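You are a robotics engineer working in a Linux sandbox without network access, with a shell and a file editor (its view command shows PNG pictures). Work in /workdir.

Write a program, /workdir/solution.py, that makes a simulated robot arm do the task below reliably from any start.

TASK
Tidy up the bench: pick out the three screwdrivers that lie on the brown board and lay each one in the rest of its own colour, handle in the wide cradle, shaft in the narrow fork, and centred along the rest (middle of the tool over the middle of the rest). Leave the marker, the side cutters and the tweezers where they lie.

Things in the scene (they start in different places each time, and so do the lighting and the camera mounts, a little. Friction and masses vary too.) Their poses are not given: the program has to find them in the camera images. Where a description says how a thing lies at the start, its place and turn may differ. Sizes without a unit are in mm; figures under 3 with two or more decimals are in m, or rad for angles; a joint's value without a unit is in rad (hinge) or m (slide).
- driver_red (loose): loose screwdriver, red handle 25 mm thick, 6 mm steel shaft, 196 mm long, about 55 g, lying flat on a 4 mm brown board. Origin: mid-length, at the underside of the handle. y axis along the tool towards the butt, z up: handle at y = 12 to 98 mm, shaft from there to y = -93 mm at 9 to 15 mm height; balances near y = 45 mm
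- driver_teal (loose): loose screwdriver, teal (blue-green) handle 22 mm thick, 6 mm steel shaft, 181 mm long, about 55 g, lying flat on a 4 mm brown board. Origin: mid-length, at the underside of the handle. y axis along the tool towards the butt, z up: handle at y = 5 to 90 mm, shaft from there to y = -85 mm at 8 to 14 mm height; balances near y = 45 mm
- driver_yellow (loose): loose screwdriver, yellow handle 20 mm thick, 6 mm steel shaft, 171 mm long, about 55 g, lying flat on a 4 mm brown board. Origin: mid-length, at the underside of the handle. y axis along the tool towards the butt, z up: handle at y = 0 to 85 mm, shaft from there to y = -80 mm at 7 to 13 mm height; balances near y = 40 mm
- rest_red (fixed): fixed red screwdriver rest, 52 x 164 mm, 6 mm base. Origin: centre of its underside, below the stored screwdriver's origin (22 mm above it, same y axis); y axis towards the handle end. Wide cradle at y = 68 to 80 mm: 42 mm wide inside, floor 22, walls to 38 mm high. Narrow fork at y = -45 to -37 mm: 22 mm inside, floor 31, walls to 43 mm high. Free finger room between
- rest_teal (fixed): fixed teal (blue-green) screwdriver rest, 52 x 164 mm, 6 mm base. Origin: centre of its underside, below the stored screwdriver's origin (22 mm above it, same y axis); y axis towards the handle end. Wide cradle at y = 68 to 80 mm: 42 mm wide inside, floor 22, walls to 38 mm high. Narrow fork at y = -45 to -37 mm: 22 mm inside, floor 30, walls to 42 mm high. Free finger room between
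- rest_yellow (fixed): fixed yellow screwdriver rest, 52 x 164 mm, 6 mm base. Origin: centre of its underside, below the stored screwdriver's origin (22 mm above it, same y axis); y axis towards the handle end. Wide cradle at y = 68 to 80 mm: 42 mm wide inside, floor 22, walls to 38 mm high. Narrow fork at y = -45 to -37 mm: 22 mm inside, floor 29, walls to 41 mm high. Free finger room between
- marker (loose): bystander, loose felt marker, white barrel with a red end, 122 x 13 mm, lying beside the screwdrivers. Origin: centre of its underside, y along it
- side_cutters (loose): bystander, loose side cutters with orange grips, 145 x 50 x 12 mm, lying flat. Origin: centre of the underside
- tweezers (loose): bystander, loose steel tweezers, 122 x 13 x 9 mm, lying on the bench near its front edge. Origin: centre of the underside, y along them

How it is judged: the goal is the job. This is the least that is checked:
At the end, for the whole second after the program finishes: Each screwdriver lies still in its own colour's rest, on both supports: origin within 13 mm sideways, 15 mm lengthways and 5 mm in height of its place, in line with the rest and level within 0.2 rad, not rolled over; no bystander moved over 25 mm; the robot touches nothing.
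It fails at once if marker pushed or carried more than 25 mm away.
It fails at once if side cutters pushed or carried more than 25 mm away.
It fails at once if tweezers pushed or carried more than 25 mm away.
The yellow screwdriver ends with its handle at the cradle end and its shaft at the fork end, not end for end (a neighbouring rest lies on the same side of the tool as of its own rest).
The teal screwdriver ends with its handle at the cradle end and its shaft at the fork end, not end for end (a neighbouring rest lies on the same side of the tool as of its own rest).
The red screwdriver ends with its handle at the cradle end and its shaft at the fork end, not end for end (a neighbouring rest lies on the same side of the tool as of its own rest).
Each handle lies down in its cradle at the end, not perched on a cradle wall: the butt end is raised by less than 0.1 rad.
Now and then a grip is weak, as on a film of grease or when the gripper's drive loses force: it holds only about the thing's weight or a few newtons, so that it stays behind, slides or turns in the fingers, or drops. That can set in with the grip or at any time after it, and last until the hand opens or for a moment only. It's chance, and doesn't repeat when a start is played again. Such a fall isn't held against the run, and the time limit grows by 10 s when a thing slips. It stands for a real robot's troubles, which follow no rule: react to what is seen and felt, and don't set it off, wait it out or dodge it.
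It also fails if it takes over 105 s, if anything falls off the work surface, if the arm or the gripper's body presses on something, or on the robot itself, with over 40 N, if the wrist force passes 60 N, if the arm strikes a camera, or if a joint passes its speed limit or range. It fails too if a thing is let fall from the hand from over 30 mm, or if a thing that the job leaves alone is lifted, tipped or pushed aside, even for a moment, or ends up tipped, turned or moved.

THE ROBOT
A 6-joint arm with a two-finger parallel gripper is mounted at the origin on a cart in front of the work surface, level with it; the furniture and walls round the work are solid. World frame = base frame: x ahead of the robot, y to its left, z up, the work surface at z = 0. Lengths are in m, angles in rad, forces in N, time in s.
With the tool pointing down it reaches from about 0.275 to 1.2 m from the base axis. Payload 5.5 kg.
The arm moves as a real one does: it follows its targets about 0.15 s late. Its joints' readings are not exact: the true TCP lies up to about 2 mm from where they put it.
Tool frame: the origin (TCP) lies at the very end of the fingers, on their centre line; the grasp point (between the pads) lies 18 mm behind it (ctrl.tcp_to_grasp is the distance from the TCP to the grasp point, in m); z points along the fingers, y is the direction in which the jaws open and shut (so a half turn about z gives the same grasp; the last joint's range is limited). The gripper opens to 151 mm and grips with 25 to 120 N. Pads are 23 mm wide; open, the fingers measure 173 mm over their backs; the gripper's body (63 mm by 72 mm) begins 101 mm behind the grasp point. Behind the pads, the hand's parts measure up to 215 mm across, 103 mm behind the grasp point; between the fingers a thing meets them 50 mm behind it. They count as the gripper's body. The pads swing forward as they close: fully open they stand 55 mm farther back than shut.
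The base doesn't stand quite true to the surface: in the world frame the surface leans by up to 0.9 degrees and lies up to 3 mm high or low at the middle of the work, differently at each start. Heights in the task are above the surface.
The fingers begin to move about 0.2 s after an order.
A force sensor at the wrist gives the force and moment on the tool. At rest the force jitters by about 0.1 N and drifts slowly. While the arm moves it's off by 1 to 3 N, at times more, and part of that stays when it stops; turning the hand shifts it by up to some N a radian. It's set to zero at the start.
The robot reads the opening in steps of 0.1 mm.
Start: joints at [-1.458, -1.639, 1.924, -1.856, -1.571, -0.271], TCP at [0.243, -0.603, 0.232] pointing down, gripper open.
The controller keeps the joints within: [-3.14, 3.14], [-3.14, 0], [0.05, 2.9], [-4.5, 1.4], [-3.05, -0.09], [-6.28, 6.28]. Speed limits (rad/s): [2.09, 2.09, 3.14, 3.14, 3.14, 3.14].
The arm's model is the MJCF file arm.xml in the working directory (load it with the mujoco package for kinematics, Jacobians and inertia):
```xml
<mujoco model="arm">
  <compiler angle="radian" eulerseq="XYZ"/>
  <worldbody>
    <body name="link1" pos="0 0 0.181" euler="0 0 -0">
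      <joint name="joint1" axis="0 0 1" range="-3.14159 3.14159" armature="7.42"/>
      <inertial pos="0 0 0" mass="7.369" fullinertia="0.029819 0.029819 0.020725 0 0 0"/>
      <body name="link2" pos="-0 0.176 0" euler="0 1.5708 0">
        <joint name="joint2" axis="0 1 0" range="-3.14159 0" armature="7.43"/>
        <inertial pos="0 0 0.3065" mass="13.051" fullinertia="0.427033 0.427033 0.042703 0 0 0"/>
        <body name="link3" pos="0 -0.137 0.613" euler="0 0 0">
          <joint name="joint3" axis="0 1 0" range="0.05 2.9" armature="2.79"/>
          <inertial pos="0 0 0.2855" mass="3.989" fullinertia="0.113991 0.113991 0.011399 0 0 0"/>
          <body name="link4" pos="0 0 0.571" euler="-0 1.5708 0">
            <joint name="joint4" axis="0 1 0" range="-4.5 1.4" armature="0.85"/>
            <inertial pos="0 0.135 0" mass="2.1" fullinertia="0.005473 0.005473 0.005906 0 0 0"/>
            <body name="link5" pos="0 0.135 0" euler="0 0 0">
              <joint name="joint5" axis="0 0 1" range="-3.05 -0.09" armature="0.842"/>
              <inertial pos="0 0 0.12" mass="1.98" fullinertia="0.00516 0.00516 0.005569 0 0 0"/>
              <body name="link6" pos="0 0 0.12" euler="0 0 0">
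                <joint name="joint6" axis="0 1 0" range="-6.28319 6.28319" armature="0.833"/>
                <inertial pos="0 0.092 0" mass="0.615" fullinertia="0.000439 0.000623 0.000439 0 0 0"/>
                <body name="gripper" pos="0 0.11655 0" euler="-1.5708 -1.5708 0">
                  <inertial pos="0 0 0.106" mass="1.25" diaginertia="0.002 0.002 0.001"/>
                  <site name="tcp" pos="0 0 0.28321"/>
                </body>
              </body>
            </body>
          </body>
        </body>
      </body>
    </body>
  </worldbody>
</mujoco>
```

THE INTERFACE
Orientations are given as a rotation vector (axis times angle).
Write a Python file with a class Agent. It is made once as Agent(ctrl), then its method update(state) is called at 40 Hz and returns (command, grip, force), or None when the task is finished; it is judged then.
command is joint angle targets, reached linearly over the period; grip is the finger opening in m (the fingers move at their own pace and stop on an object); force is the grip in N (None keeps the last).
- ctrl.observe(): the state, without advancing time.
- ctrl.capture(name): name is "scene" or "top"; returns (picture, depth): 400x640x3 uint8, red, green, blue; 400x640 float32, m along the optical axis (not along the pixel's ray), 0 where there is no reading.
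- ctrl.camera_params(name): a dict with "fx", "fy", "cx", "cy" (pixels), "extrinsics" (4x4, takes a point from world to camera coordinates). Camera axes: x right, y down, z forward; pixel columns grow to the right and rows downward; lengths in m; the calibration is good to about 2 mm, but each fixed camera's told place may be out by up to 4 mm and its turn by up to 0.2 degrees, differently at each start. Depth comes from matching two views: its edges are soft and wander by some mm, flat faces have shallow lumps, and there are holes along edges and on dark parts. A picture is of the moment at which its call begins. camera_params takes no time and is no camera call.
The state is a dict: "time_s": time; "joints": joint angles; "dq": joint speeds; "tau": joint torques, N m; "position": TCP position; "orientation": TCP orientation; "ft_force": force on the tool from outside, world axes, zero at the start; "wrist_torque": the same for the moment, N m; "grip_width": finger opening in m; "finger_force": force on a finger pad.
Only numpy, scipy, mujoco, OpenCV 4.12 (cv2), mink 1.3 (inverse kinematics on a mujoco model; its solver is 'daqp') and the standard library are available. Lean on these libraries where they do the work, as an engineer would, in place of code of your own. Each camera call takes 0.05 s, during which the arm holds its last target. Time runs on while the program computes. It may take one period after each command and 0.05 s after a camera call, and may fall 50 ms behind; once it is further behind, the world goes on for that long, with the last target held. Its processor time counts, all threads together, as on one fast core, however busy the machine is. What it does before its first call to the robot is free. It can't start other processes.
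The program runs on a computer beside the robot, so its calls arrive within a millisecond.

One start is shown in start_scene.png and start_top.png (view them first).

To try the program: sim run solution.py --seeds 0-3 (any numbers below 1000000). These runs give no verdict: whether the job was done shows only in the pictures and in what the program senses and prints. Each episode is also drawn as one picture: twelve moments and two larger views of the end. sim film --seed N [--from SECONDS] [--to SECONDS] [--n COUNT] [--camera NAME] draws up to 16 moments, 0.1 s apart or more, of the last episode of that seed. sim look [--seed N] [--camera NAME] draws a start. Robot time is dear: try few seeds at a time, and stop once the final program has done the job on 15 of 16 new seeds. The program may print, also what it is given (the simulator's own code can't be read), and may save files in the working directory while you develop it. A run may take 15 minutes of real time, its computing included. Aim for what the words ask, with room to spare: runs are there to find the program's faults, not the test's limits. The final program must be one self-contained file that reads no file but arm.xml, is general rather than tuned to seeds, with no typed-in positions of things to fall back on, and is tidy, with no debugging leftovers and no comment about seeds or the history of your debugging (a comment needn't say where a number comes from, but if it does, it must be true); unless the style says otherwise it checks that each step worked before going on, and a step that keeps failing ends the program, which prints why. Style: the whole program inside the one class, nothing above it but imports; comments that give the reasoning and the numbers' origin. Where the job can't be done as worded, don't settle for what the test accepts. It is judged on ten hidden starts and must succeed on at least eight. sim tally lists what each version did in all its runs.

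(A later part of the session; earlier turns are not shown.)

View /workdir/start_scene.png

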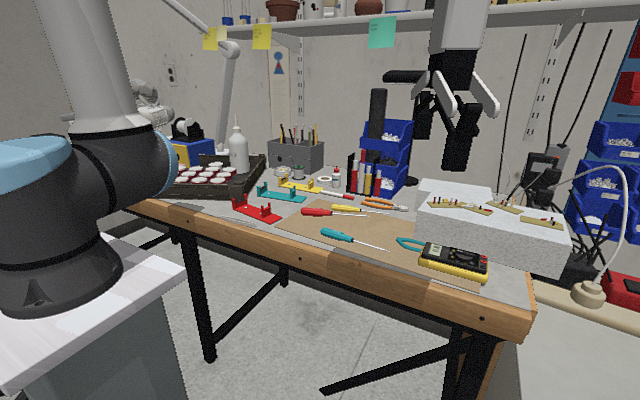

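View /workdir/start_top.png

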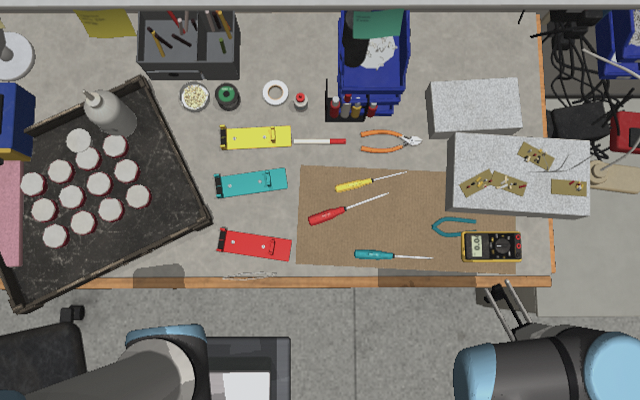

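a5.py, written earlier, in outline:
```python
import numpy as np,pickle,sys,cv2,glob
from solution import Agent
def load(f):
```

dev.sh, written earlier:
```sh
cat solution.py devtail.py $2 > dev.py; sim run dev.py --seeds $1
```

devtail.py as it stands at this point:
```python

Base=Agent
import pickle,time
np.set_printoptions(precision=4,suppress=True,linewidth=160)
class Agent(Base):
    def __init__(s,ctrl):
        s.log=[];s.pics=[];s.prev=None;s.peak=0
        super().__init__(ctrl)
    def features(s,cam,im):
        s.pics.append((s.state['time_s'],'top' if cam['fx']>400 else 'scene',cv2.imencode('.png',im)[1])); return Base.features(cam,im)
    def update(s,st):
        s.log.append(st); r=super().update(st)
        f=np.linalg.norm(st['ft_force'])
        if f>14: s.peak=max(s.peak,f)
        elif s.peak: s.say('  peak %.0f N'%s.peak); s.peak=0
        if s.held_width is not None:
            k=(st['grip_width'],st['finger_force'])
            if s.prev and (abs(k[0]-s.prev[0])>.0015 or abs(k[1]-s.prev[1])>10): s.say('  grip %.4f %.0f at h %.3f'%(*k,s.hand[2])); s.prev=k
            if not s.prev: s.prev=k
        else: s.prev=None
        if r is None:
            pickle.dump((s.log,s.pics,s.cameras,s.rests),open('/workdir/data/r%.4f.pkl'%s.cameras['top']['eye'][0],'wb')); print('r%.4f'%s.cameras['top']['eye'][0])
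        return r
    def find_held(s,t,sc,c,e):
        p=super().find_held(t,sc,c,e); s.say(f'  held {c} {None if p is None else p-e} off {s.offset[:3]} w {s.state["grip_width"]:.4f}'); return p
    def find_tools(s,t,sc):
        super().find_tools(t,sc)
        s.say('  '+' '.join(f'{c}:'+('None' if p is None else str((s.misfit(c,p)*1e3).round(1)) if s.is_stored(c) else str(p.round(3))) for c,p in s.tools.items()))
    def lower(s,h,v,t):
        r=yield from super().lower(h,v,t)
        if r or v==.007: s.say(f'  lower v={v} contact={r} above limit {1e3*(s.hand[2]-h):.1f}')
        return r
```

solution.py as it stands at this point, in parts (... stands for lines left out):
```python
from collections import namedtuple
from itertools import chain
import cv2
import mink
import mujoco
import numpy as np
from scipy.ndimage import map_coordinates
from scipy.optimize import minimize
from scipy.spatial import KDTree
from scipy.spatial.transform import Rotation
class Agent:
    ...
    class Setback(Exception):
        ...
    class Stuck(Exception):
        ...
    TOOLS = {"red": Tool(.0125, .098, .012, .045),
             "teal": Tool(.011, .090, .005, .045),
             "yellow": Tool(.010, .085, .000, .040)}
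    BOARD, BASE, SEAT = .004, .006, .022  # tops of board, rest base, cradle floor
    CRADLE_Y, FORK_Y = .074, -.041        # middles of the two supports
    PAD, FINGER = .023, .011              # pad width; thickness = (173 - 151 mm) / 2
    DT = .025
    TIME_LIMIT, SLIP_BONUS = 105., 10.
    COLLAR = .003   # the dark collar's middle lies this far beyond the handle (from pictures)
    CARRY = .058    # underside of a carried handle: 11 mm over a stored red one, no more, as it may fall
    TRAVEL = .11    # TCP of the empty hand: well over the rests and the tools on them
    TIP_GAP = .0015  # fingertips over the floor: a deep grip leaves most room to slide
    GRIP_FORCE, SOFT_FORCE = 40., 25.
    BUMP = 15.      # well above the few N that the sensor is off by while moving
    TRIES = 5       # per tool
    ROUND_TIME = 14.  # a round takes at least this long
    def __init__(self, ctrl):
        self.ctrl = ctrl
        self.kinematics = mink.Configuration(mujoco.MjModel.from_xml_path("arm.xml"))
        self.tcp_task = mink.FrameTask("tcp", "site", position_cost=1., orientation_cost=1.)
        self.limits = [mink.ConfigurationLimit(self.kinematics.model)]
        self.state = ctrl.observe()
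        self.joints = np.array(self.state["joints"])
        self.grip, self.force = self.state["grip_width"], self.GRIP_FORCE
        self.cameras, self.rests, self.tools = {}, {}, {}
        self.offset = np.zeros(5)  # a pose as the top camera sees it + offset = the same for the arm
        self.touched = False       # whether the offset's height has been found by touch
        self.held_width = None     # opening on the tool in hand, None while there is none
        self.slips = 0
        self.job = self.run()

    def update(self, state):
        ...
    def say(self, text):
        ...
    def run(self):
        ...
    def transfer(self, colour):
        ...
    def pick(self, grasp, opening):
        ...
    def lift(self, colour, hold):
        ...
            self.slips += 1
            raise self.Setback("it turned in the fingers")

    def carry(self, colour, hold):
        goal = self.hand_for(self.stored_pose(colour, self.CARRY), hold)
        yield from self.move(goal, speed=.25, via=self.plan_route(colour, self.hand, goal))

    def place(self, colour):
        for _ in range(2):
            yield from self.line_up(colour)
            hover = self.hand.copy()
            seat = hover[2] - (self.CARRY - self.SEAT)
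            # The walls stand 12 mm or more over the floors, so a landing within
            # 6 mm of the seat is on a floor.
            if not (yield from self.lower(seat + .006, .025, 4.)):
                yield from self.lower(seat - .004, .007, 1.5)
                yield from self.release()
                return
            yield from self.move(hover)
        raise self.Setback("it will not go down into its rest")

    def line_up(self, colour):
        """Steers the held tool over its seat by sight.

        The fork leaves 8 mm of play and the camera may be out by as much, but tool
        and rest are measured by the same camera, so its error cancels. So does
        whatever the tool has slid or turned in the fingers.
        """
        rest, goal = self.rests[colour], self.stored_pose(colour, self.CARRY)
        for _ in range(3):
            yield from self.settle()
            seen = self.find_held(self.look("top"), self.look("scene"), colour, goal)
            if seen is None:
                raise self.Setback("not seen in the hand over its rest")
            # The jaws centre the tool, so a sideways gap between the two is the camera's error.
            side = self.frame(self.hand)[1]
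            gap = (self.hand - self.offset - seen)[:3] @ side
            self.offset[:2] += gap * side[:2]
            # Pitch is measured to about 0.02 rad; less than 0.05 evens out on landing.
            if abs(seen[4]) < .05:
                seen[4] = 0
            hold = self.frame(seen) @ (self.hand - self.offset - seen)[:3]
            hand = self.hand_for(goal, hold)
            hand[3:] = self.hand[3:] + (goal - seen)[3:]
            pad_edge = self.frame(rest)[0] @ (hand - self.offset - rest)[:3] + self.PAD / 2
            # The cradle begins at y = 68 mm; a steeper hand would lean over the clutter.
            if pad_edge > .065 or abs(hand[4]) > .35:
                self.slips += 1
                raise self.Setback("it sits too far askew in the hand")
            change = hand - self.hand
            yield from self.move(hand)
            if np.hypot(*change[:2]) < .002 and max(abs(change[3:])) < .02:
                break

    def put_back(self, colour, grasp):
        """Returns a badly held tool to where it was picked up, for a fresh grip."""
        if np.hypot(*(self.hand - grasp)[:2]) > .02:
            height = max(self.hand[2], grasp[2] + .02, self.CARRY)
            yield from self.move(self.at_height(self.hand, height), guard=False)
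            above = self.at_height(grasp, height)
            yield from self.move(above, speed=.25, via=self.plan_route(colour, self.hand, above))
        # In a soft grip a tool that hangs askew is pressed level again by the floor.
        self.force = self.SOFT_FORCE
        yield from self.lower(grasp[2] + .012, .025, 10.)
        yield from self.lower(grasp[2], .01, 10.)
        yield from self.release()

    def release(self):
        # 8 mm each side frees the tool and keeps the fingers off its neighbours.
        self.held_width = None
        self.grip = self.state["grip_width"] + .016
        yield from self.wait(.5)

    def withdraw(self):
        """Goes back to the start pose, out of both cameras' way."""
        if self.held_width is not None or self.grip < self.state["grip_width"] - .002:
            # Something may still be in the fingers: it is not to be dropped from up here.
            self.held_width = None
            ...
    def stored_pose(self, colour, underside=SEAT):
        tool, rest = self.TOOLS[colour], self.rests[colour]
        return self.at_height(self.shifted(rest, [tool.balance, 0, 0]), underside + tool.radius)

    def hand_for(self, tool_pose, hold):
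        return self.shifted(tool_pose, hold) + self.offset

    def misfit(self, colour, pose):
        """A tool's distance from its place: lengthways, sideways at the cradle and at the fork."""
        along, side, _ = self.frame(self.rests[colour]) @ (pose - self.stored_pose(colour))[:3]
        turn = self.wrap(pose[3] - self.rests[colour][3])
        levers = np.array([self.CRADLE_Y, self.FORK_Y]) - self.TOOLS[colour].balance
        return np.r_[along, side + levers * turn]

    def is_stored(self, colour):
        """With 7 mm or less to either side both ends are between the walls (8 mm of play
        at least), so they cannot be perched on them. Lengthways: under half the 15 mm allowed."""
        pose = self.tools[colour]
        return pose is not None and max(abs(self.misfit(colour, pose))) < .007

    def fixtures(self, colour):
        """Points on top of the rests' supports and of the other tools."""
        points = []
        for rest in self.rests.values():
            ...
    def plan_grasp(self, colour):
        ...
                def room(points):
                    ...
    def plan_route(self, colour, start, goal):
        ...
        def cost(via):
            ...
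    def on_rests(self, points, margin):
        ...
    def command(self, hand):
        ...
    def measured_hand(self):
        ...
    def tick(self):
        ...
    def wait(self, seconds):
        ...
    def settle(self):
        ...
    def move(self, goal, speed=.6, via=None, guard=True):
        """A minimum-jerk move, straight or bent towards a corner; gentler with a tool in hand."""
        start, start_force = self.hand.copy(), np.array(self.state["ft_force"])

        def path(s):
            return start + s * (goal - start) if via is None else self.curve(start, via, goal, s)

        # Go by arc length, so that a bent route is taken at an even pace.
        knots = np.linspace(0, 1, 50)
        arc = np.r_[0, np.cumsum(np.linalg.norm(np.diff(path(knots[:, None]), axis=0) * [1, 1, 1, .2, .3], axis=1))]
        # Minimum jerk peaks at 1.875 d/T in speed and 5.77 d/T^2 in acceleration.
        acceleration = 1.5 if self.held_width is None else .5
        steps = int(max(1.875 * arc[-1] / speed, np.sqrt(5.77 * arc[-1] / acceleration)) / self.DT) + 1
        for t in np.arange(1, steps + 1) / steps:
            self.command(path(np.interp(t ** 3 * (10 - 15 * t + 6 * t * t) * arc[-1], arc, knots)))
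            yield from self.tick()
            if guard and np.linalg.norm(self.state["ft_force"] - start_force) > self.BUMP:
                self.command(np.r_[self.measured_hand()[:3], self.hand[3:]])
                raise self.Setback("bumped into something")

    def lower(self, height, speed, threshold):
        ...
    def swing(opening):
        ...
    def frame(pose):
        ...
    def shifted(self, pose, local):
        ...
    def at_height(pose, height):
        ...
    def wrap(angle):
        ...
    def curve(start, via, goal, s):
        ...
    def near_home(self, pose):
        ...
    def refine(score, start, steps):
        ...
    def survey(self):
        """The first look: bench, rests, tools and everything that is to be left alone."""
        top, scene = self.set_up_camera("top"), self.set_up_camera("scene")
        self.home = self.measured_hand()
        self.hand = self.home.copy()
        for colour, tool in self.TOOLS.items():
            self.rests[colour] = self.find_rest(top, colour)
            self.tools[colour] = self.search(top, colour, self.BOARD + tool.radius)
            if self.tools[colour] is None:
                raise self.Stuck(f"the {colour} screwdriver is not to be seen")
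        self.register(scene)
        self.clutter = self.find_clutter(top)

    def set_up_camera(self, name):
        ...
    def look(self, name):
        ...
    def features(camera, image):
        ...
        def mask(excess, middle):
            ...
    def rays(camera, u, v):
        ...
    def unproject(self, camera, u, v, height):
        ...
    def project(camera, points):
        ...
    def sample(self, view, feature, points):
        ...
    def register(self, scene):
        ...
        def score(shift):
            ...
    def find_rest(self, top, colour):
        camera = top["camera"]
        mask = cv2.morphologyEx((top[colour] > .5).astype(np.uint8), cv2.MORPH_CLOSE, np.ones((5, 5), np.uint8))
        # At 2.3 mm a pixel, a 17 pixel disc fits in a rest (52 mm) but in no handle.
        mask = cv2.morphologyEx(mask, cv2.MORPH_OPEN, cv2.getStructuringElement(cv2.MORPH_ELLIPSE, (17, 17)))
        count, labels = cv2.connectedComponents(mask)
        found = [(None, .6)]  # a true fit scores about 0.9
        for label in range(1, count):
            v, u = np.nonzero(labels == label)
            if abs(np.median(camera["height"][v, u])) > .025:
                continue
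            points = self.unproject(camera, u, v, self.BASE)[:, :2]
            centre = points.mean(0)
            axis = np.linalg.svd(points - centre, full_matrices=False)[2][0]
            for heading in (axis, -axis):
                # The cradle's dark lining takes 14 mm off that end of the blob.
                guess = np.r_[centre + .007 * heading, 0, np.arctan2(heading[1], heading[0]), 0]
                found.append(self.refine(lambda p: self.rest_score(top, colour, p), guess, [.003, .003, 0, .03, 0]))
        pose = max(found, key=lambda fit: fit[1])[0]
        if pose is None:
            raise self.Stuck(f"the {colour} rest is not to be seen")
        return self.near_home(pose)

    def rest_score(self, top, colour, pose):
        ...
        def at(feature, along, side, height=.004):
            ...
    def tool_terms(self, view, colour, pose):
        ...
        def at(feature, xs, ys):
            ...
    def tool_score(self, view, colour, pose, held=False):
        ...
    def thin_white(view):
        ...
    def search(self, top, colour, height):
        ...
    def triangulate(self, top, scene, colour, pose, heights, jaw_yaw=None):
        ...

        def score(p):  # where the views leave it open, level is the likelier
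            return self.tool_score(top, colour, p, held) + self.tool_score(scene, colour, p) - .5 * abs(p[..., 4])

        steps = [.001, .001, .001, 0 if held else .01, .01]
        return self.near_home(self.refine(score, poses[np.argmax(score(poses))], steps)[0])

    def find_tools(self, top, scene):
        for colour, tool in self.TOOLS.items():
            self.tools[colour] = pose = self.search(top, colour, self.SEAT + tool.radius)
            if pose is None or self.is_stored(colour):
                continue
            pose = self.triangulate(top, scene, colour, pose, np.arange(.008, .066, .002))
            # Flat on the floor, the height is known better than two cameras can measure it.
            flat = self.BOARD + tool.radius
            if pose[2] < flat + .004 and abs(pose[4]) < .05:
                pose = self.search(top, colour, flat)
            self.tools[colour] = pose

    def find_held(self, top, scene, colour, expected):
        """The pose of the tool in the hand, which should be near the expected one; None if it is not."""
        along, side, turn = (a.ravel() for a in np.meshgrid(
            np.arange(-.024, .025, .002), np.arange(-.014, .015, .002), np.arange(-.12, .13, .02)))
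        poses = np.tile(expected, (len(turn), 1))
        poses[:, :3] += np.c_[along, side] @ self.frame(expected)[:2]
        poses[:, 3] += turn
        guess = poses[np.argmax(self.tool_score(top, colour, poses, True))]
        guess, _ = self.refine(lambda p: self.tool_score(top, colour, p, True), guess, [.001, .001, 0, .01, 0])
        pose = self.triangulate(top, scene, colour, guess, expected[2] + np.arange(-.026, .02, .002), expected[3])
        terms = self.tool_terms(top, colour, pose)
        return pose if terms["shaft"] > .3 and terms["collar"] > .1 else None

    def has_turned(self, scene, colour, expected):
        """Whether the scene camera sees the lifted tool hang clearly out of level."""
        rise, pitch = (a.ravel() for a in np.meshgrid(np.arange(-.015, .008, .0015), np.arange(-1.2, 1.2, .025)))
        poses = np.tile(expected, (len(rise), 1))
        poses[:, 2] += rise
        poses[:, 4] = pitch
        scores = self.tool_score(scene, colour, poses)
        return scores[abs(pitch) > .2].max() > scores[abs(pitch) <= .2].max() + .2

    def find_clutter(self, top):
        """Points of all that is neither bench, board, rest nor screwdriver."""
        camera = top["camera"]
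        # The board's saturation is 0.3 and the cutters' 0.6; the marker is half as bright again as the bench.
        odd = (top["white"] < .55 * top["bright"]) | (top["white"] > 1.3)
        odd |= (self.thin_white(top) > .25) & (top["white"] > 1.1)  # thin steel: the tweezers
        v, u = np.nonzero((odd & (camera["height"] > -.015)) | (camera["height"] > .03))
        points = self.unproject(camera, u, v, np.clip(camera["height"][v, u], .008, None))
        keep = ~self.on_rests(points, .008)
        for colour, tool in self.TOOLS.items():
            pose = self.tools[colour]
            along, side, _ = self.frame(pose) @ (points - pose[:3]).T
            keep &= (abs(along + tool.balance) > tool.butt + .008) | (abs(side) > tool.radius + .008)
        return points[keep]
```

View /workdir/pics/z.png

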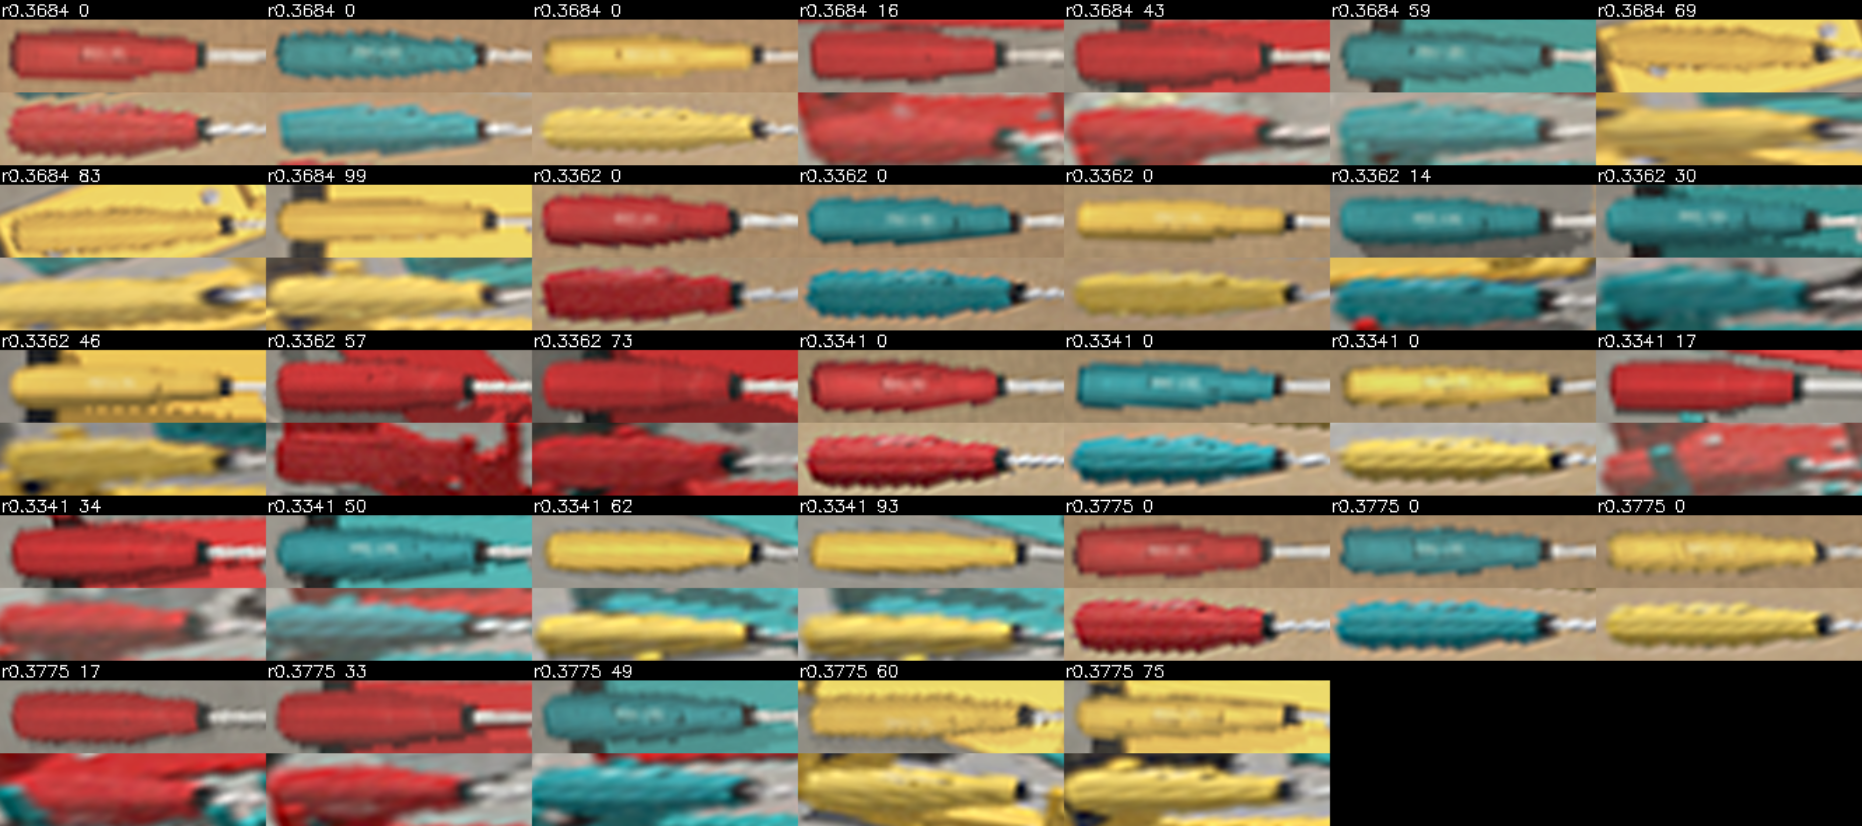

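```bash
cd /workdir; cat > a6.py <<'E'
from a5 import *
def lab(a,view,c,p,phis):
    t=a.TOOLS[c]; F=a.frame(p); mid=t.butt-.043-t.balance; o=[]
    for ph in phis:
        n=np.cos(ph)*F[2]+np.sin(ph)*F[1]
        def pale(ys):
            P=p[:3]+t.radius*n+(mid+ys)[:,None]*F[0]; return a.sample(view,'white',P)/a.sample(view,'bright',P)
        f=np.linspace(.015,.023,5)
        o.append(pale(np.linspace(-.009,.009,10)).mean()-max(pale(f).mean(),pale(-f).mean()))
    return np.array(o)
for n in sys.argv[1:]:
    a,looks=load('data/%s.pkl'%n); last={}
    for t,ti,si in looks:
        top,sc=a.features(a.cameras['top'],ti),a.features(a.cameras['scene'],si); a.find_tools(top,sc)
        for c,p in a.tools.items():
            if p is None or (c in last and np.abs(p-last[c])[:2].max()<.002): continue
            last[c]=p
            print(n,'%3.0f %6s'%(t,c),(100*lab(a,top,c,p,np.radians(np.arange(-50,51,10)))).round().astype(int),(100*lab(a,sc,c,p,np.radians(np.arange(50,131,10)))).round().astype(int))
E
python a6.py r0.3684 r0.3362 r0.3341 r0.3775 r0.3830 r0.3645
```

```bash
cd /workdir; cat > tip.py <<'E'
# own MuJoCo model of a box-section handle released on the cradle wall
import mujoco,numpy as np
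def trial(w,h,butt,neck,m,mu,pitch,gap,play):
    lat=.021-m; yaw=-np.arctan(lat/.115); L=(butt-neck)/2
    xml=f'''<mujoco><option timestep=".001" cone="elliptic" impratio="5"/><default><geom friction="{mu}" solref=".006 1"/></default><worldbody>
    <geom type="box" size=".026 .082 .003" pos="0 0 .003"/><geom type="plane" size="1 1 1"/>
    <geom type="box" size=".026 .006 .011" pos="0 .074 .011"/><geom type="box" size=".0025 .006 .019" pos=".0235 .074 .019"/><geom type="box" size=".0025 .006 .019" pos="-.0235 .074 .019"/>
    <geom type="box" size=".016 .004 {(.019+h/2)/2}" pos="0 -.041 {(.019+h/2)/2}"/><geom type="box" size=".0025 .004 .021" pos=".0135 -.041 .021"/><geom type="box" size=".0025 .004 .021" pos="-.0135 -.041 .021"/>
    <body pos="{lat*86/115} .045 {.038+h/2-.023*pitch+gap}" euler="{np.degrees(pitch)} 0 {np.degrees(yaw)}">
    <body><joint type="slide" axis="1 0 0" armature="10"/><geom type="box" size=".005 .0115 .018" pos="{w/2+.005} 0 {.018-h/2+.002}" friction="1" contype="2" conaffinity="0"/></body>
    <body><joint type="slide" axis="-1 0 0" armature="10"/><geom type="box" size=".005 .0115 .018" pos="{-w/2-.005} 0 {.018-h/2+.002}" friction="1" contype="2" conaffinity="0"/></body></body>
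    <body name="t" pos="{lat*86/115} .045 {.038+h/2-.023*pitch+gap}" euler="{np.degrees(pitch)} 0 {np.degrees(yaw)}"><freejoint/>
    <geom type="box" size="{w/2} {L} {h/2}" pos="0 {neck+L-.045} 0" mass=".046" conaffinity="3"/><geom type="capsule" size=".003" fromto="0 {neck-.045} 0 0 {-butt+.008-.045} 0" mass=".009"/></body></worldbody></mujoco>'''
    M=mujoco.MjModel.from_xml_string(xml); d=mujoco.MjData(M)
    for i in range(1500):
        x=min(.08*i*.001,play); d.qpos[:2]=x; d.qvel[:2]=.08*(x<play); mujoco.mj_step(M,d)
    R=d.body('t').xmat.reshape(3,3); p=d.body('t').xpos
    return '%4.0f/%3.0f'%(np.degrees(np.arctan2(R[0,2],R[2,2])),(p+R[:,1]*.029)[0]*1e3)
for dims in((.024,.025,.098,.012),(.025,.024,.098,.012),(.0186,.02,.085,0)):
  for pitch in (0,.12):
    for mu in(.3,.6,1.):
        print(dims[0],pitch,mu,[trial(*dims,m,mu,pitch,0,.02) for m in(.001,.002,.003,.004,.005,.006,.008)])
E
python tip.py
```

```text
r0.3684   0    red [-19  -9  -1   1  10  15  12   4   0  -3 -13] [-1  0  0  0  1  1 -3 -7 -8]
r0.3684   0   teal [-29 -32 -10   5  14  14   8   2   0  -3 -17] [ 0  1  0 -1  0 -2 -5 -6 -4]
r0.3684   0 yellow [-12  -6  -1   3   7   9   7   3   1  -5 -11] [-1  0  0  0  0 -1 -2 -4 -4]
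r0.3684  16    red [-23 -14  -3   0   0   0   0   0   0   0  -2] [ 0 -1  0  2  2  1  0 -1 -2]
r0.3684  43    red [-6 -1 -1 -1 -1  0  0  0  0  0 -2] [ 0  2  1  1  1  0 -1 -2 -5]
r0.3684  59   teal [-2 -3 -4  2 12 14  8  2 -1 -1 -1] [ 0  0  0  0 -1  0  0 -6 -9]
r0.3684  69 yellow [  0   0   0   0  -1   0   0   0 -13 -29 -29] [-1 -1 -1  0  0 -2 -2 -1 -1]
r0.3684  83 yellow [-1 -1 -1  0  0  0 -1 -2  0  0  0] [-1  0 -1 -1  0  0 -1  0  0]
r0.3684  99 yellow [ 0  0  0  0  0  0  0  0  0 -1 -2] [-1 -1  0 -1 -1 -1 -1 -4 -7]
r0.3362   0    red [-23 -17   0   1  10  17  12   3   0   1 -16] [ -3  -2  -3  -1  -1  -4 -13 -18 -20]
r0.3362   0   teal [-39 -29  -2   2  14  18  12   4   0   0 -15] [  1   1   0  -1   0 -10 -15  -5   1]
r0.3362   0 yellow [-15 -12  -5   2   9  11   8   4   2  -1  -7] [  0  -1  -2  -1  -1  -4 -10 -17 -19]
r0.3362  14   teal [-31 -20  -5   1  13  19  15   4   0  -2  -3] [-1  1  2  1  2  1  0  0 -2]
r0.3362  30   teal [-1 -1 -2  2 13 19 15  3 -1 -1  1] [  3   3   2  -2  -1  -3 -13 -25 -37]
r0.3362  46 yellow [ 1  0 -1  1  9 12  9  5  1  0  0] [ -1  -1  -1  -1  -2  -2  -4  -8 -12]
r0.3362  57    red [-9  0 -2 -1  0  0 -1  0  0 -1 -1] [  1   2   0   0  -3  -6  -3 -13 -22]
r0.3362  73    red [ 0 -2 -2 -1 -1 -1 -1  0  0 -1 -1] [ 2  2  1  1 -2 -4 -5 -7 -7]
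r0.3341   0    red [-24 -16  -2   1  11  18  14   4   0   1 -15] [  0  -2  -1   0  -2  -3  -8 -14 -15]
r0.3341   0   teal [-32 -30 -16   5  16  19  12   2  -1   0 -24] [  0   3   1   2  -3 -12  -8  -5  -5]
r0.3341   0 yellow [-12 -10  -4   2   8  10   7   2   0   0  -8] [-1  0 -1 -1 -1 -2 -3 -4 -5]
r0.3341  17    red [-27 -29 -11   0   0  -1  -1  -1   0   1  -3] [ 0  7  7  9 10 10  5 -3 -8]
r0.3341  34    red [-10  -4  -1  -1  -1   0   0   0   0   0   0] [  0   0   0  -1   2   2  -3  -7 -12]
r0.3341  50   teal [-3 -3 -2  0 13 20 14  3 -1 -1  0] [ 0  1 -1 -2 -5 -5 -2 -2 -3]
r0.3341  62 yellow [-20 -15  -6   0   0   0   0   0   0   0  -3] [-9 -2  0  0  0  0  2  6  8]
r0.3341  93 yellow [-23 -21  -7  -1   0   0   0   0   0   0  -3] [-4 -3 -2 -1  0  1  3  4  4]
r0.3775   0    red [-16  -8   0   0  13  16  10   2   0  -3 -15] [ -3  -2   0   0   0  -1  -6  -9 -10]
r0.3775   0   teal [-25 -18  -4   3  11  14  12   4   1  -2 -22] [  1   0  -1   1   3  -9 -26 -20  -8]
r0.3775   0 yellow [-9 -7 -2  3  8 10  7  2  0 -1 -5] [ 0 -1 -1  0  1  1 -3 -5 -7]
r0.3775  17    red [-21  -9  -1   0  -1   0   0  -1  -1  -2  -5] [ -5 -13 -21 -19 -16 -18 -18 -13  -7]
r0.3775  33    red [-8  0  0  0 -1  0  0  0  0 -2 -3] [-1  1  1  1  7 15 18 12 -8]
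r0.3775  49   teal [-1 -2 -2  3 12 15 10  1 -2 -2 -2] [ 0  2  2  2 -3 -3  0 -2 -7]
r0.3775  60 yellow [ 0  0  0  0 -1  0  5 10  9  4  2] [ 4 -2 -2  0  0  0  0  1  0]
r0.3775  75 yellow [ 0 -1 -1  4  9 10  6  1 -1  0  0] [ -2  -1   0   0  -1   0  -6 -14 -21]
r0.3830   0    red [-21 -12  -1  -1  12  17  12   3   0  -1 -16] [ -2  -1   0   1   3  -3 -14 -20 -23]
r0.3830   0   teal [-36 -26  -6   4  17  19  13   3  -1 -14 -34] [  0   1   2   0  -1 -22 -41 -24  -8]
r0.3830   0 yellow [-13  -9  -3   3   9  10   6   2   0  -2  -9] [  0   0  -1   1   1  -2  -4 -13 -16]
r0.3830  27   teal [-1 -2 -2  7 20 20 14  5  0  0  1] [ -1   0   2   1   0  -1 -10 -25 -33]
r0.3830  56    red [-1  0 -1  1 13 17 13  3  0  0  0] [ -5  -4  -2   0   2   0  -8 -18 -31]
r0.3830  72 yellow [ 0  0  0  3  7 10  7  2  0  0  0] [ -2  -1   0   0   0  -1  -4 -10 -16]
r0.3645   0    red [-21 -18  -2   0  12  17  11   3   1  -1 -11] [ 0 -1 -2  0  0 -2 -3 -5 -7]
r0.3645   0   teal [-28 -38 -15   5  14  17  12   3   0   0 -17] [ 0  1  1 -1 -4 -2 -4 -3 -3]
r0.3645   0 yellow [-11  -9  -1   2   9  11   7   2   0  -1 -10] [ 0  0  0  0 -1 -1 -2 -2 -3]
r0.3645  26    red [-2  0  0  0 13 17 11  3  1  0 -1] [ 0 -1 -1 -1  0  0 -1 -3 -6]
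r0.3645  42   teal [-2 -3 -3  0 13 18 15  6  0 -1  0] [  0   0   0  -1  -3  -1   0  -8 -15]
r0.3645  58 yellow [ 0  0  0  2  9 11  7  3  1  0  0] [-1 -1  0 -1 -1  0  0 -2 -3]
```

```text
0.024 0 0.3 [' -90/ -1', ' -90/ -2', ' -90/ -2', ' -90/ -3', ' -90/ -5', ' -90/ -3', ' -90/ -5']
0.024 0 0.6 [' -90/  4', ' -90/  3', ' -90/  3', ' -90/  1', ' -90/ -0', ' -90/ -1', ' -90/ -4']
0.024 0 1.0 [' -90/  5', ' -90/  5', ' -90/  4', ' -90/  2', ' -90/  0', ' -90/ -1', ' -90/ -4']
0.024 0.12 0.3 [' -90/ -1', ' -90/ -2', ' -90/ -2', ' -90/ -3', ' -90/ -5', ' -90/ -5', ' -90/ -5']
0.024 0.12 0.6 [' -90/  4', ' -90/  3', ' -90/  3', ' -90/  1', ' -90/ -0', ' -90/ -2', ' -90/ -4']
0.024 0.12 1.0 [' -90/  6', ' -90/  5', ' -90/  4', ' -90/  2', ' -90/  0', ' -90/ -1', ' -90/ -4']
0.025 0 0.3 [' -90/ -2', ' -90/ -2', ' -90/ -3', ' -90/ -5', ' -90/ -3', ' -90/ -4', ' -90/ -5']
0.025 0 0.6 [' -90/  4', ' -90/  3', ' -90/  2', ' -90/  1', ' -90/ -0', ' -90/ -2', ' -90/ -5']
0.025 0 1.0 [' -90/  6', ' -90/  5', ' -90/  3', ' -90/  2', ' -90/  0', ' -90/ -1', ' -90/ -4']
0.025 0.12 0.3 [' -90/ -2', ' -90/ -2', ' -90/ -3', ' -90/ -5', ' -90/ -4', ' -90/ -4', ' -90/ -5']
0.025 0.12 0.6 [' -90/  4', ' -90/  4', ' -90/  2', ' -90/  1', ' -90/ -0', ' -90/ -2', ' -90/ -5']
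0.025 0.12 1.0 [' -90/  6', ' -90/  5', ' -90/  3', ' -90/  2', ' -90/  0', ' -90/ -1', ' -90/ -4']
0.0186 0 0.3 ['-104/ -0', ' -90/  1', ' -90/ -0', ' -90/  2', ' -90/  2', ' -90/  2', ' -90/  1']
0.0186 0 0.6 [' -90/  8', ' -90/  7', ' -90/  7', ' -90/  6', ' -90/  6', ' -90/  5', ' -90/  2']
0.0186 0 1.0 [' -90/  9', ' -90/  9', ' -90/  8', ' -90/  7', ' -90/  6', ' -90/  5', ' -90/  2']
0.0186 0.12 0.3 [' -90/  1', ' -90/  3', ' -90/  1', ' -90/  1', ' -90/  2', ' -90/  2', ' -90/  1']
0.0186 0.12 0.6 [' -90/  8', ' -90/  7', ' -90/  7', ' -90/  6', ' -90/  5', ' -90/  4', ' -90/  2']
0.0186 0.12 1.0 [' -90/  9', ' -90/  9', ' -90/  8', ' -90/  7', ' -90/  6', ' -90/  5', ' -90/  2']
```

```bash
cd /workdir; sed -i 's/pitch,0,.02)/pitch,0,.013)/; s/in (0,.12)/in (.12,)/' tip.py; python tip.py; python - <<'E'
s=open('solution.py').read()
def rep(a,b):
    global s
    assert s.count(a)==1,a
    s=s.replace(a,b)
rep('''        self.cameras, self.rests, self.tools = {}, {}, {}
''','''        self.cameras, self.rests, self.tools = {}, {}, {}
        self.labels = {}           # contrast of each handle's label at the start, when it is on top
        self.rolled = dict.fromkeys(self.TOOLS, 0)  # 0, or the side (+1, -1) that the label has rolled to
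''')
a=s.index("    def place(self"); b=s.index("    def put_back")
s=s[:a]+'''    def place(self, colour):
        """Lowers the tool on to its seat; a rolled one on to the cradle's wall, to tip off it."""
        wall = self.rolled[colour]
        stored = self.stored_pose(colour, self.CARRY)
        goal = self.tipping_pose(colour, wall) if wall else self.stored_pose(colour)
        for _ in range(2):
            yield from self.line_up(colour, stored)
            hover = self.hand.copy()
            landed = self.hand_moving(stored, goal)
            yield from self.move(self.at_height(landed, hover[2]))
            # The walls stand 12 mm or more over the floors, so a landing within
            # 6 mm of the expected height is on the right thing.
            if not (yield from self.lower(landed[2] + .006, .025, 4.)):
                yield from self.lower(landed[2] - .004, .007, 1.5)
                yield from self.release(.013 if wall else .008)
                if wall:
                    self.say(f"{colour}: had rolled over, tipped it a quarter turn")
                return
            yield from self.move(self.at_height(self.hand, hover[2]), guard=False)
            yield from self.move(hover)
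        raise self.Setback("it will not go down into its rest")

    def line_up(self, colour, goal):
        """Steers the held tool to a pose over its rest by sight.

        The fork leaves 8 mm of play and the camera may be out by as much, but tool
        and rest are measured by the same camera, so its error cancels. So does
        whatever the tool has slid or turned in the fingers.
        """
        rest = self.rests[colour]
        for _ in range(3):
            yield from self.settle()
            seen = self.find_held(self.look("top"), self.look("scene"), colour, goal)
            if seen is None:
                raise self.Setback("not seen in the hand over its rest")
            # The jaws centre the tool, so a sideways gap between the two is the camera's error.
            side = self.frame(self.hand)[1]
            self.offset[:2] += ((self.hand - self.offset - seen)[:3] @ side) * side[:2]
            # Pitch is measured to about 0.03 rad; less than 0.05 evens out on landing.
            if abs(seen[4]) < .05:
                seen[4] = 0
            hand = self.hand_moving(seen, goal)
            pad_edge = self.frame(rest)[0] @ (hand - self.offset - rest)[:3] + self.PAD / 2
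            # The cradle begins at y = 68 mm; a steeper hand would lean over the clutter.
            if pad_edge > .065 or abs(hand[4]) > .35:
                self.slips += 1
                raise self.Setback("it sits too far askew in the hand")
            change = hand - self.hand
            yield from self.move(hand)
            if np.hypot(*change[:2]) < .003 and not change[4]:
                break

'''+s[b:]
rep('''    def release(self):
        # 8 mm each side frees the tool and keeps the fingers off its neighbours.
        self.held_width = None
        self.grip = self.state["grip_width"] + .016
        yield from self.wait(.5)
''','''    def release(self, play=.008):
        """Opens only a little on each side, to keep the fingers off the neighbours."""
        self.held_width = None
        self.grip = self.state["grip_width"] + 2 * play
        yield from self.wait(.6)
''')
rep('''    def misfit(self''','''    def hand_moving(self, tool_now, tool_goal):
        """The hand pose that takes the held tool from one pose to another."""
        hold = self.frame(tool_now) @ (self.hand - self.offset - tool_now)[:3]
        return np.r_[self.hand_for(tool_goal, hold)[:3], (self.hand + tool_goal - tool_now)[3:]]

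    def tipping_pose(self, colour, wall):
        """Where a rolled tool is let go so that it makes a quarter turn.

        The handle lies on any of four sides, and upright jaws cannot turn it. Set on a
        cradle wall with its middle 5 mm inside the wall's edge, it topples the 16 mm
        into the cradle and lands on its next side. The shaft is already in the fork.
        """
        span, tool = self.CRADLE_Y - self.FORK_Y, self.TOOLS[colour]
        pose = self.shifted(self.stored_pose(colour), [self.FORK_Y - tool.balance, 0, .002])
        pose[3:] += np.arctan(np.array([wall * (.021 - .005), .016 - .001]) / span)
        return self.shifted(pose, [tool.balance - self.FORK_Y, 0, 0])

    def misfit(self''')
rep('''    def is_stored(self, colour):
        """With 7 mm''','''    def is_stored(self, colour):
        return self.is_seated(colour) and not self.rolled[colour]

    def is_seated(self, colour):
        """With 7 mm''')
rep('''        start, start_force = self.hand.copy(), np.array(self.state["ft_force"])
''','''        start = self.hand.copy()
        # A move may begin under load, as when a grip presses the tool on the board.
        bump = max(self.BUMP, np.linalg.norm(self.state["ft_force"]) + 5)
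''')
rep('''np.linalg.norm(self.state["ft_force"] - start_force) > self.BUMP:''','''np.linalg.norm(self.state["ft_force"]) > bump:''')
rep('''is not to be seen")
        self.register(scene)''','''is not to be seen")
            self.labels[colour] = self.label_contrast(top, colour, 0)
        self.register(scene)''')
a=s.index("    def find_tools("); b=s.index("    def find_held")
s=s[:a]+'''    def find_tools(self, top, scene):
        for colour, tool in self.TOOLS.items():
            self.tools[colour] = pose = self.search(top, colour, self.SEAT + tool.radius)
            if pose is not None and not self.is_seated(colour):
                pose = self.triangulate(top, scene, colour, pose, np.arange(.008, .066, .002))
                # Flat on the floor, the height is known better than two cameras can measure it.
                flat = self.BOARD + tool.radius
                if pose[2] < flat + .004 and abs(pose[4]) < .05:
                    pose = self.search(top, colour, flat)
                self.tools[colour] = pose
            if pose is not None:
                self.rolled[colour] = self.find_roll(top, scene, colour)

    def find_roll(self, top, scene, colour):
        """0 if the label is on top, else the side that it is taken to be on.

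        A label that neither camera sees is on the far side or underneath, and
        turning the far side up is right for both.
        """
        pose, enough = self.tools[colour], .4 * self.labels[colour]
        if self.label_contrast(top, colour, 0) > enough:
            return 0
        near = np.sign(self.frame(pose)[1] @ (scene["camera"]["eye"] - pose[:3]))
        return near if self.label_contrast(scene, colour, near * np.pi / 2) > enough else -near

    def label_contrast(self, view, colour, roll):
        """How much paler the handle is where its label would be, within 0.5 rad of a roll, than at either end of that.

        In the pictures the label is about 20 mm long, with its middle 43 mm from the butt.
        """
        tool, pose = self.TOOLS[colour], self.tools[colour]
        angles = roll + np.linspace(-.5, .5, 11)[:, None]

        def pale(ys):
            local = np.stack(np.broadcast_arrays(tool.butt - .043 - tool.balance + ys, tool.radius * np.sin(angles),
                                                 tool.radius * np.cos(angles)), -1)
            points = pose[:3] + local @ self.frame(pose)
            return (self.sample(view, "white", points) / (self.sample(view, "bright", points) + .01)).mean(1)

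        ends = np.linspace(.015, .023, 5)
        return max(pale(np.linspace(-.009, .009, 10)) - np.maximum(pale(ends), pale(-ends)))

'''+s[b:]
rep("TRIES = 5 ","TRIES = 6 ")
open('solution.py','w').write(s)
d=open('devtail.py').read()
d=d.replace("if s.is_stored(c) else str(p.round(3)))","if s.is_seated(c) else str(p.round(3)))+('' if p is None else f' r{s.rolled[c]:.0f}/{s.label_contrast(t,c,0)/s.labels[c]:.1f}')").replace("abs(k[0]-s.prev[0])>.0015 or ","")
open('devtail.py','w').write(d)
E
cat > rolltail.py <<'E'

Dev=Agent
class Agent(Dev):
    """test: tip each tool on purpose on its first placing, then let the program undo it"""
    TRIES=4
    done=()
    def place(s,c):
        if c not in s.done:
            s.done+=(c,); s.rolled[c]=(1,-1)[(len(s.done)+int(s.cameras['top']['eye'][0]*1e4))%2]; s.say(f'  FORCED {c} {s.rolled[c]}')
        yield from super().place(c)
E
sh dev.sh 14-16 rolltail.py
```

```text
0.024 0.12 0.3 [' -42/ 11', ' -44/ 10', ' -46/  9', ' -49/  8', ' -90/  2', ' -90/  2', ' -90/ -1']
0.024 0.12 0.6 [' -43/ 11', ' -47/ 10', ' -50/  9', ' -88/  3', ' -85/  2', ' -83/  1', ' -80/ -1']
0.024 0.12 1.0 [' -45/ 11', ' -47/ 10', ' -51/  9', ' -89/  3', ' -86/  2', ' -85/  1', ' -81/ -1']
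0.025 0.12 0.3 [' -45/ 11', ' -49/ 10', ' -90/  3', ' -90/  2', ' -90/  1', ' -90/  0', ' -90/ -1']
0.025 0.12 0.6 [' -52/ 11', ' -90/  5', ' -90/  3', ' -90/  2', ' -88/  1', ' -86/ -0', ' -84/ -2']
0.025 0.12 1.0 [' -54/ 11', ' -90/  5', ' -90/  3', ' -90/  2', ' -90/  1', ' -88/ -0', ' -85/ -2']
0.0186 0.12 0.3 [' -90/  7', ' -90/  6', ' -90/  5', ' -90/  4', ' -90/  3', ' -90/  2', ' -90/  1']
0.0186 0.12 0.6 [' -90/  8', ' -90/  7', ' -90/  7', ' -90/  6', ' -90/  5', ' -90/  4', ' -90/  2']
0.0186 0.12 1.0 [' -90/  9', ' -90/  9', ' -90/  8', ' -90/  7', ' -90/  6', ' -90/  5', ' -90/  2']
seed 14: ran (1.66 s, 0.26 s of it while the program computed)
  peaks (forces smoothed over 0.04 s; joint_speed as a share of its limit): {'wrist_N': 0.04, 'joint_speed': 0.0}
  printed:
      0.0 s  giving up: the yellow screwdriver is not to be seen
    r0.3327
seed 15: ran (99.33 s, 1.83 s of it while the program computed)
  peaks (forces smoothed over 0.04 s; joint_speed as a share of its limit): {'wrist_N': 10.2, 'joint_speed': 0.49}
  printed:
      7.4 s    peak 14 N
      7.5 s    lower v=0.005 contact=True above limit 15.2
     12.6 s    FORCED teal 1
     12.9 s    held teal [-0.0002  0.0012 -0.001   0.     -0.0006] off [ 0.      0.     -0.0014] w 0.0190
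     16.9 s    lower v=0.007 contact=True above limit 2.0
     17.5 s  teal: had rolled over, tipped it a quarter turn
     20.5 s    red:[ 0.485 -0.287  0.016  1.668  0.   ] r0/1.0 teal:[-1.1  3.9 -5.1] r-1/0.0 yellow:[ 0.428 -0.325  0.014  1.579  0.   ] r0/1.0
     28.4 s    held teal [ 0.0002  0.0012 -0.0024  0.     -0.0036] off [ 0.0003 -0.     -0.0014] w 0.0203
     32.6 s    lower v=0.007 contact=True above limit 1.5
     33.2 s  teal: had rolled over, tipped it a quarter turn
     36.3 s    red:[ 0.485 -0.287  0.016  1.668  0.   ] r0/1.0 teal:[-1.  -1.3  7. ] r0/0.9 yellow:[ 0.428 -0.325  0.014  1.579  0.   ] r0/1.0
     44.8 s    FORCED yellow -1
     45.1 s    held yellow [ 0.0005  0.0014 -0.0008  0.      0.0158] off [ 0.0002 -0.     -0.0014] w 0.0164
     49.1 s    lower v=0.007 contact=True above limit 2.4
     49.7 s  yellow: had rolled over, tipped it a quarter turn
     52.5 s    red:[ 0.485 -0.287  0.016  1.668  0.   ] r0/1.0 teal:[-1.  -1.4  6.9] r0/1.0 yellow:[-1.  -3.7  5.4] r1/0.0
     60.0 s    held yellow [-0.0002  0.0014 -0.0014  0.      0.0093] off [-0.0005 -0.0001 -0.0014] w 0.0175
     64.1 s    lower v=0.007 contact=True above limit 2.2
     64.7 s  yellow: had rolled over, tipped it a quarter turn
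     67.4 s    red:[ 0.485 -0.287  0.016  1.668  0.   ] r0/1.0 teal:[-1.  -1.4  6.9] r0/0.9 yellow:[-0.1  2.  -6.6] r0/1.1
     75.7 s    FORCED red 1
     76.0 s    held red [-0.001   0.0017  0.0015  0.      0.0077] off [-0.0005 -0.0001 -0.0014] w 0.0217
     79.8 s    lower v=0.007 contact=True above limit 3.8
     80.4 s  red: had rolled over, tipped it a quarter turn
     83.1 s    red:[-1.8  3.2 -4.2] r-1/0.0 teal:[-1.  -1.3  7. ] r0/1.0 yellow:[-0.   2.  -6.7] r0/1.1
     90.5 s    held red [ 0.0006  0.0018 -0.001   0.      0.0021] off [ 0.0007 -0.0003 -0.0014] w 0.0229
     94.5 s    lower v=0.007 contact=True above limit 2.7
     95.1 s  red: had rolled over, tipped it a quarter turn
     97.8 s    red:[-1.3 -1.2  5.6] r0/1.2 teal:[-1.  -1.3  7. ] r0/1.0 yellow:[-0.   2.  -6.7] r0/1.1
     97.8 s  all three screwdrivers are seen in their rests
    r0.3408
seed 16: ran (100.08 s, 2.08 s of it while the program computed)
  peaks (forces smoothed over 0.04 s; joint_speed as a share of its limit): {'wrist_N': 12.51, 'joint_speed': 0.56}
  printed:
      7.5 s    peak 16 N
      7.6 s    lower v=0.005 contact=True above limit 13.2
     14.0 s    FORCED red -1
     14.3 s    held red [-0.001   0.0017 -0.0011  0.     -0.0041] off [ 0.      0.     -0.0029] w 0.0217
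     18.4 s    lower v=0.007 contact=True above limit 2.4
     19.0 s  red: had rolled over, tipped it a quarter turn
     22.0 s    red:[-4.6 -3.  -4.8] r1/0.0 teal:[ 0.55  -0.287  0.015  1.587  0.   ] r0/1.0 yellow:[ 0.483 -0.312  0.014  1.715  0.   ] r0/1.0
     29.9 s    held red [ 0.0002  0.0013 -0.0005  0.      0.0023] off [ 0.0011 -0.0001 -0.0029] w 0.0232
     33.9 s    lower v=0.007 contact=True above limit 2.4
     34.5 s  red: had rolled over, tipped it a quarter turn
     37.5 s    red:[-3.3  1.7  0.7] r0/1.0 teal:[ 0.55  -0.287  0.015  1.587  0.   ] r0/1.0 yellow:[ 0.483 -0.312  0.014  1.714  0.   ] r0/1.0
     45.7 s    FORCED teal 1
     46.0 s    held teal [-0.0009  0.0024 -0.0008  0.      0.0001] off [ 0.0009 -0.     -0.0029] w 0.0190
     50.1 s    lower v=0.007 contact=True above limit 2.2
     50.7 s  teal: had rolled over, tipped it a quarter turn
     53.4 s    red:[-3.3  1.7  0.7] r0/1.0 teal:[-3.4  3.4  0.2] r-1/0.0 yellow:[ 0.483 -0.312  0.014  1.715  0.   ] r0/1.0
     60.8 s    held teal [ 0.0006  0.0001 -0.0015  0.     -0.0016] off [ 0.0015  0.     -0.0029] w 0.0204
     65.0 s    lower v=0.007 contact=True above limit 1.3
     65.6 s  teal: had rolled over, tipped it a quarter turn
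     68.3 s    red:[-3.3  1.7  0.7] r0/1.0 teal:[-2.4 -0.9  1.4] r0/0.9 yellow:[ 0.482 -0.312  0.014  1.715  0.   ] r0/1.0
     76.7 s    FORCED yellow -1
     77.0 s    held yellow [-0.0005  0.0011  0.      0.     -0.0013] off [ 0.0009 -0.0001 -0.0029] w 0.0164
     80.9 s    lower v=0.007 contact=True above limit 2.9
     81.5 s  yellow: had rolled over, tipped it a quarter turn
     84.2 s    red:[-3.3  1.7  0.7] r0/1.0 teal:[-2.4 -0.9  1.5] r0/0.9 yellow:[-2.9 -2.  -1.2] r1/0.0
     91.2 s    held yellow [ 0.      0.0012 -0.0011  0.     -0.0144] off [ 0.0013 -0.     -0.0029] w 0.0177
     95.4 s    lower v=0.007 contact=True above limit 1.7
     96.0 s  yellow: had rolled over, tipped it a quarter turn
     98.5 s    red:[-3.3  1.7  0.7] r0/1.0 teal:[-2.4 -0.9  1.4] r0/0.9 yellow:[-3.   0.8 -1.6] r0/1.0
     98.5 s  all three screwdrivers are seen in their rests
    r0.3440
seed 15 drawn, picture: /workdir/pics/film_21_15.png
seed 16 drawn, picture: /workdir/pics/film_21_16.png
3 run
```

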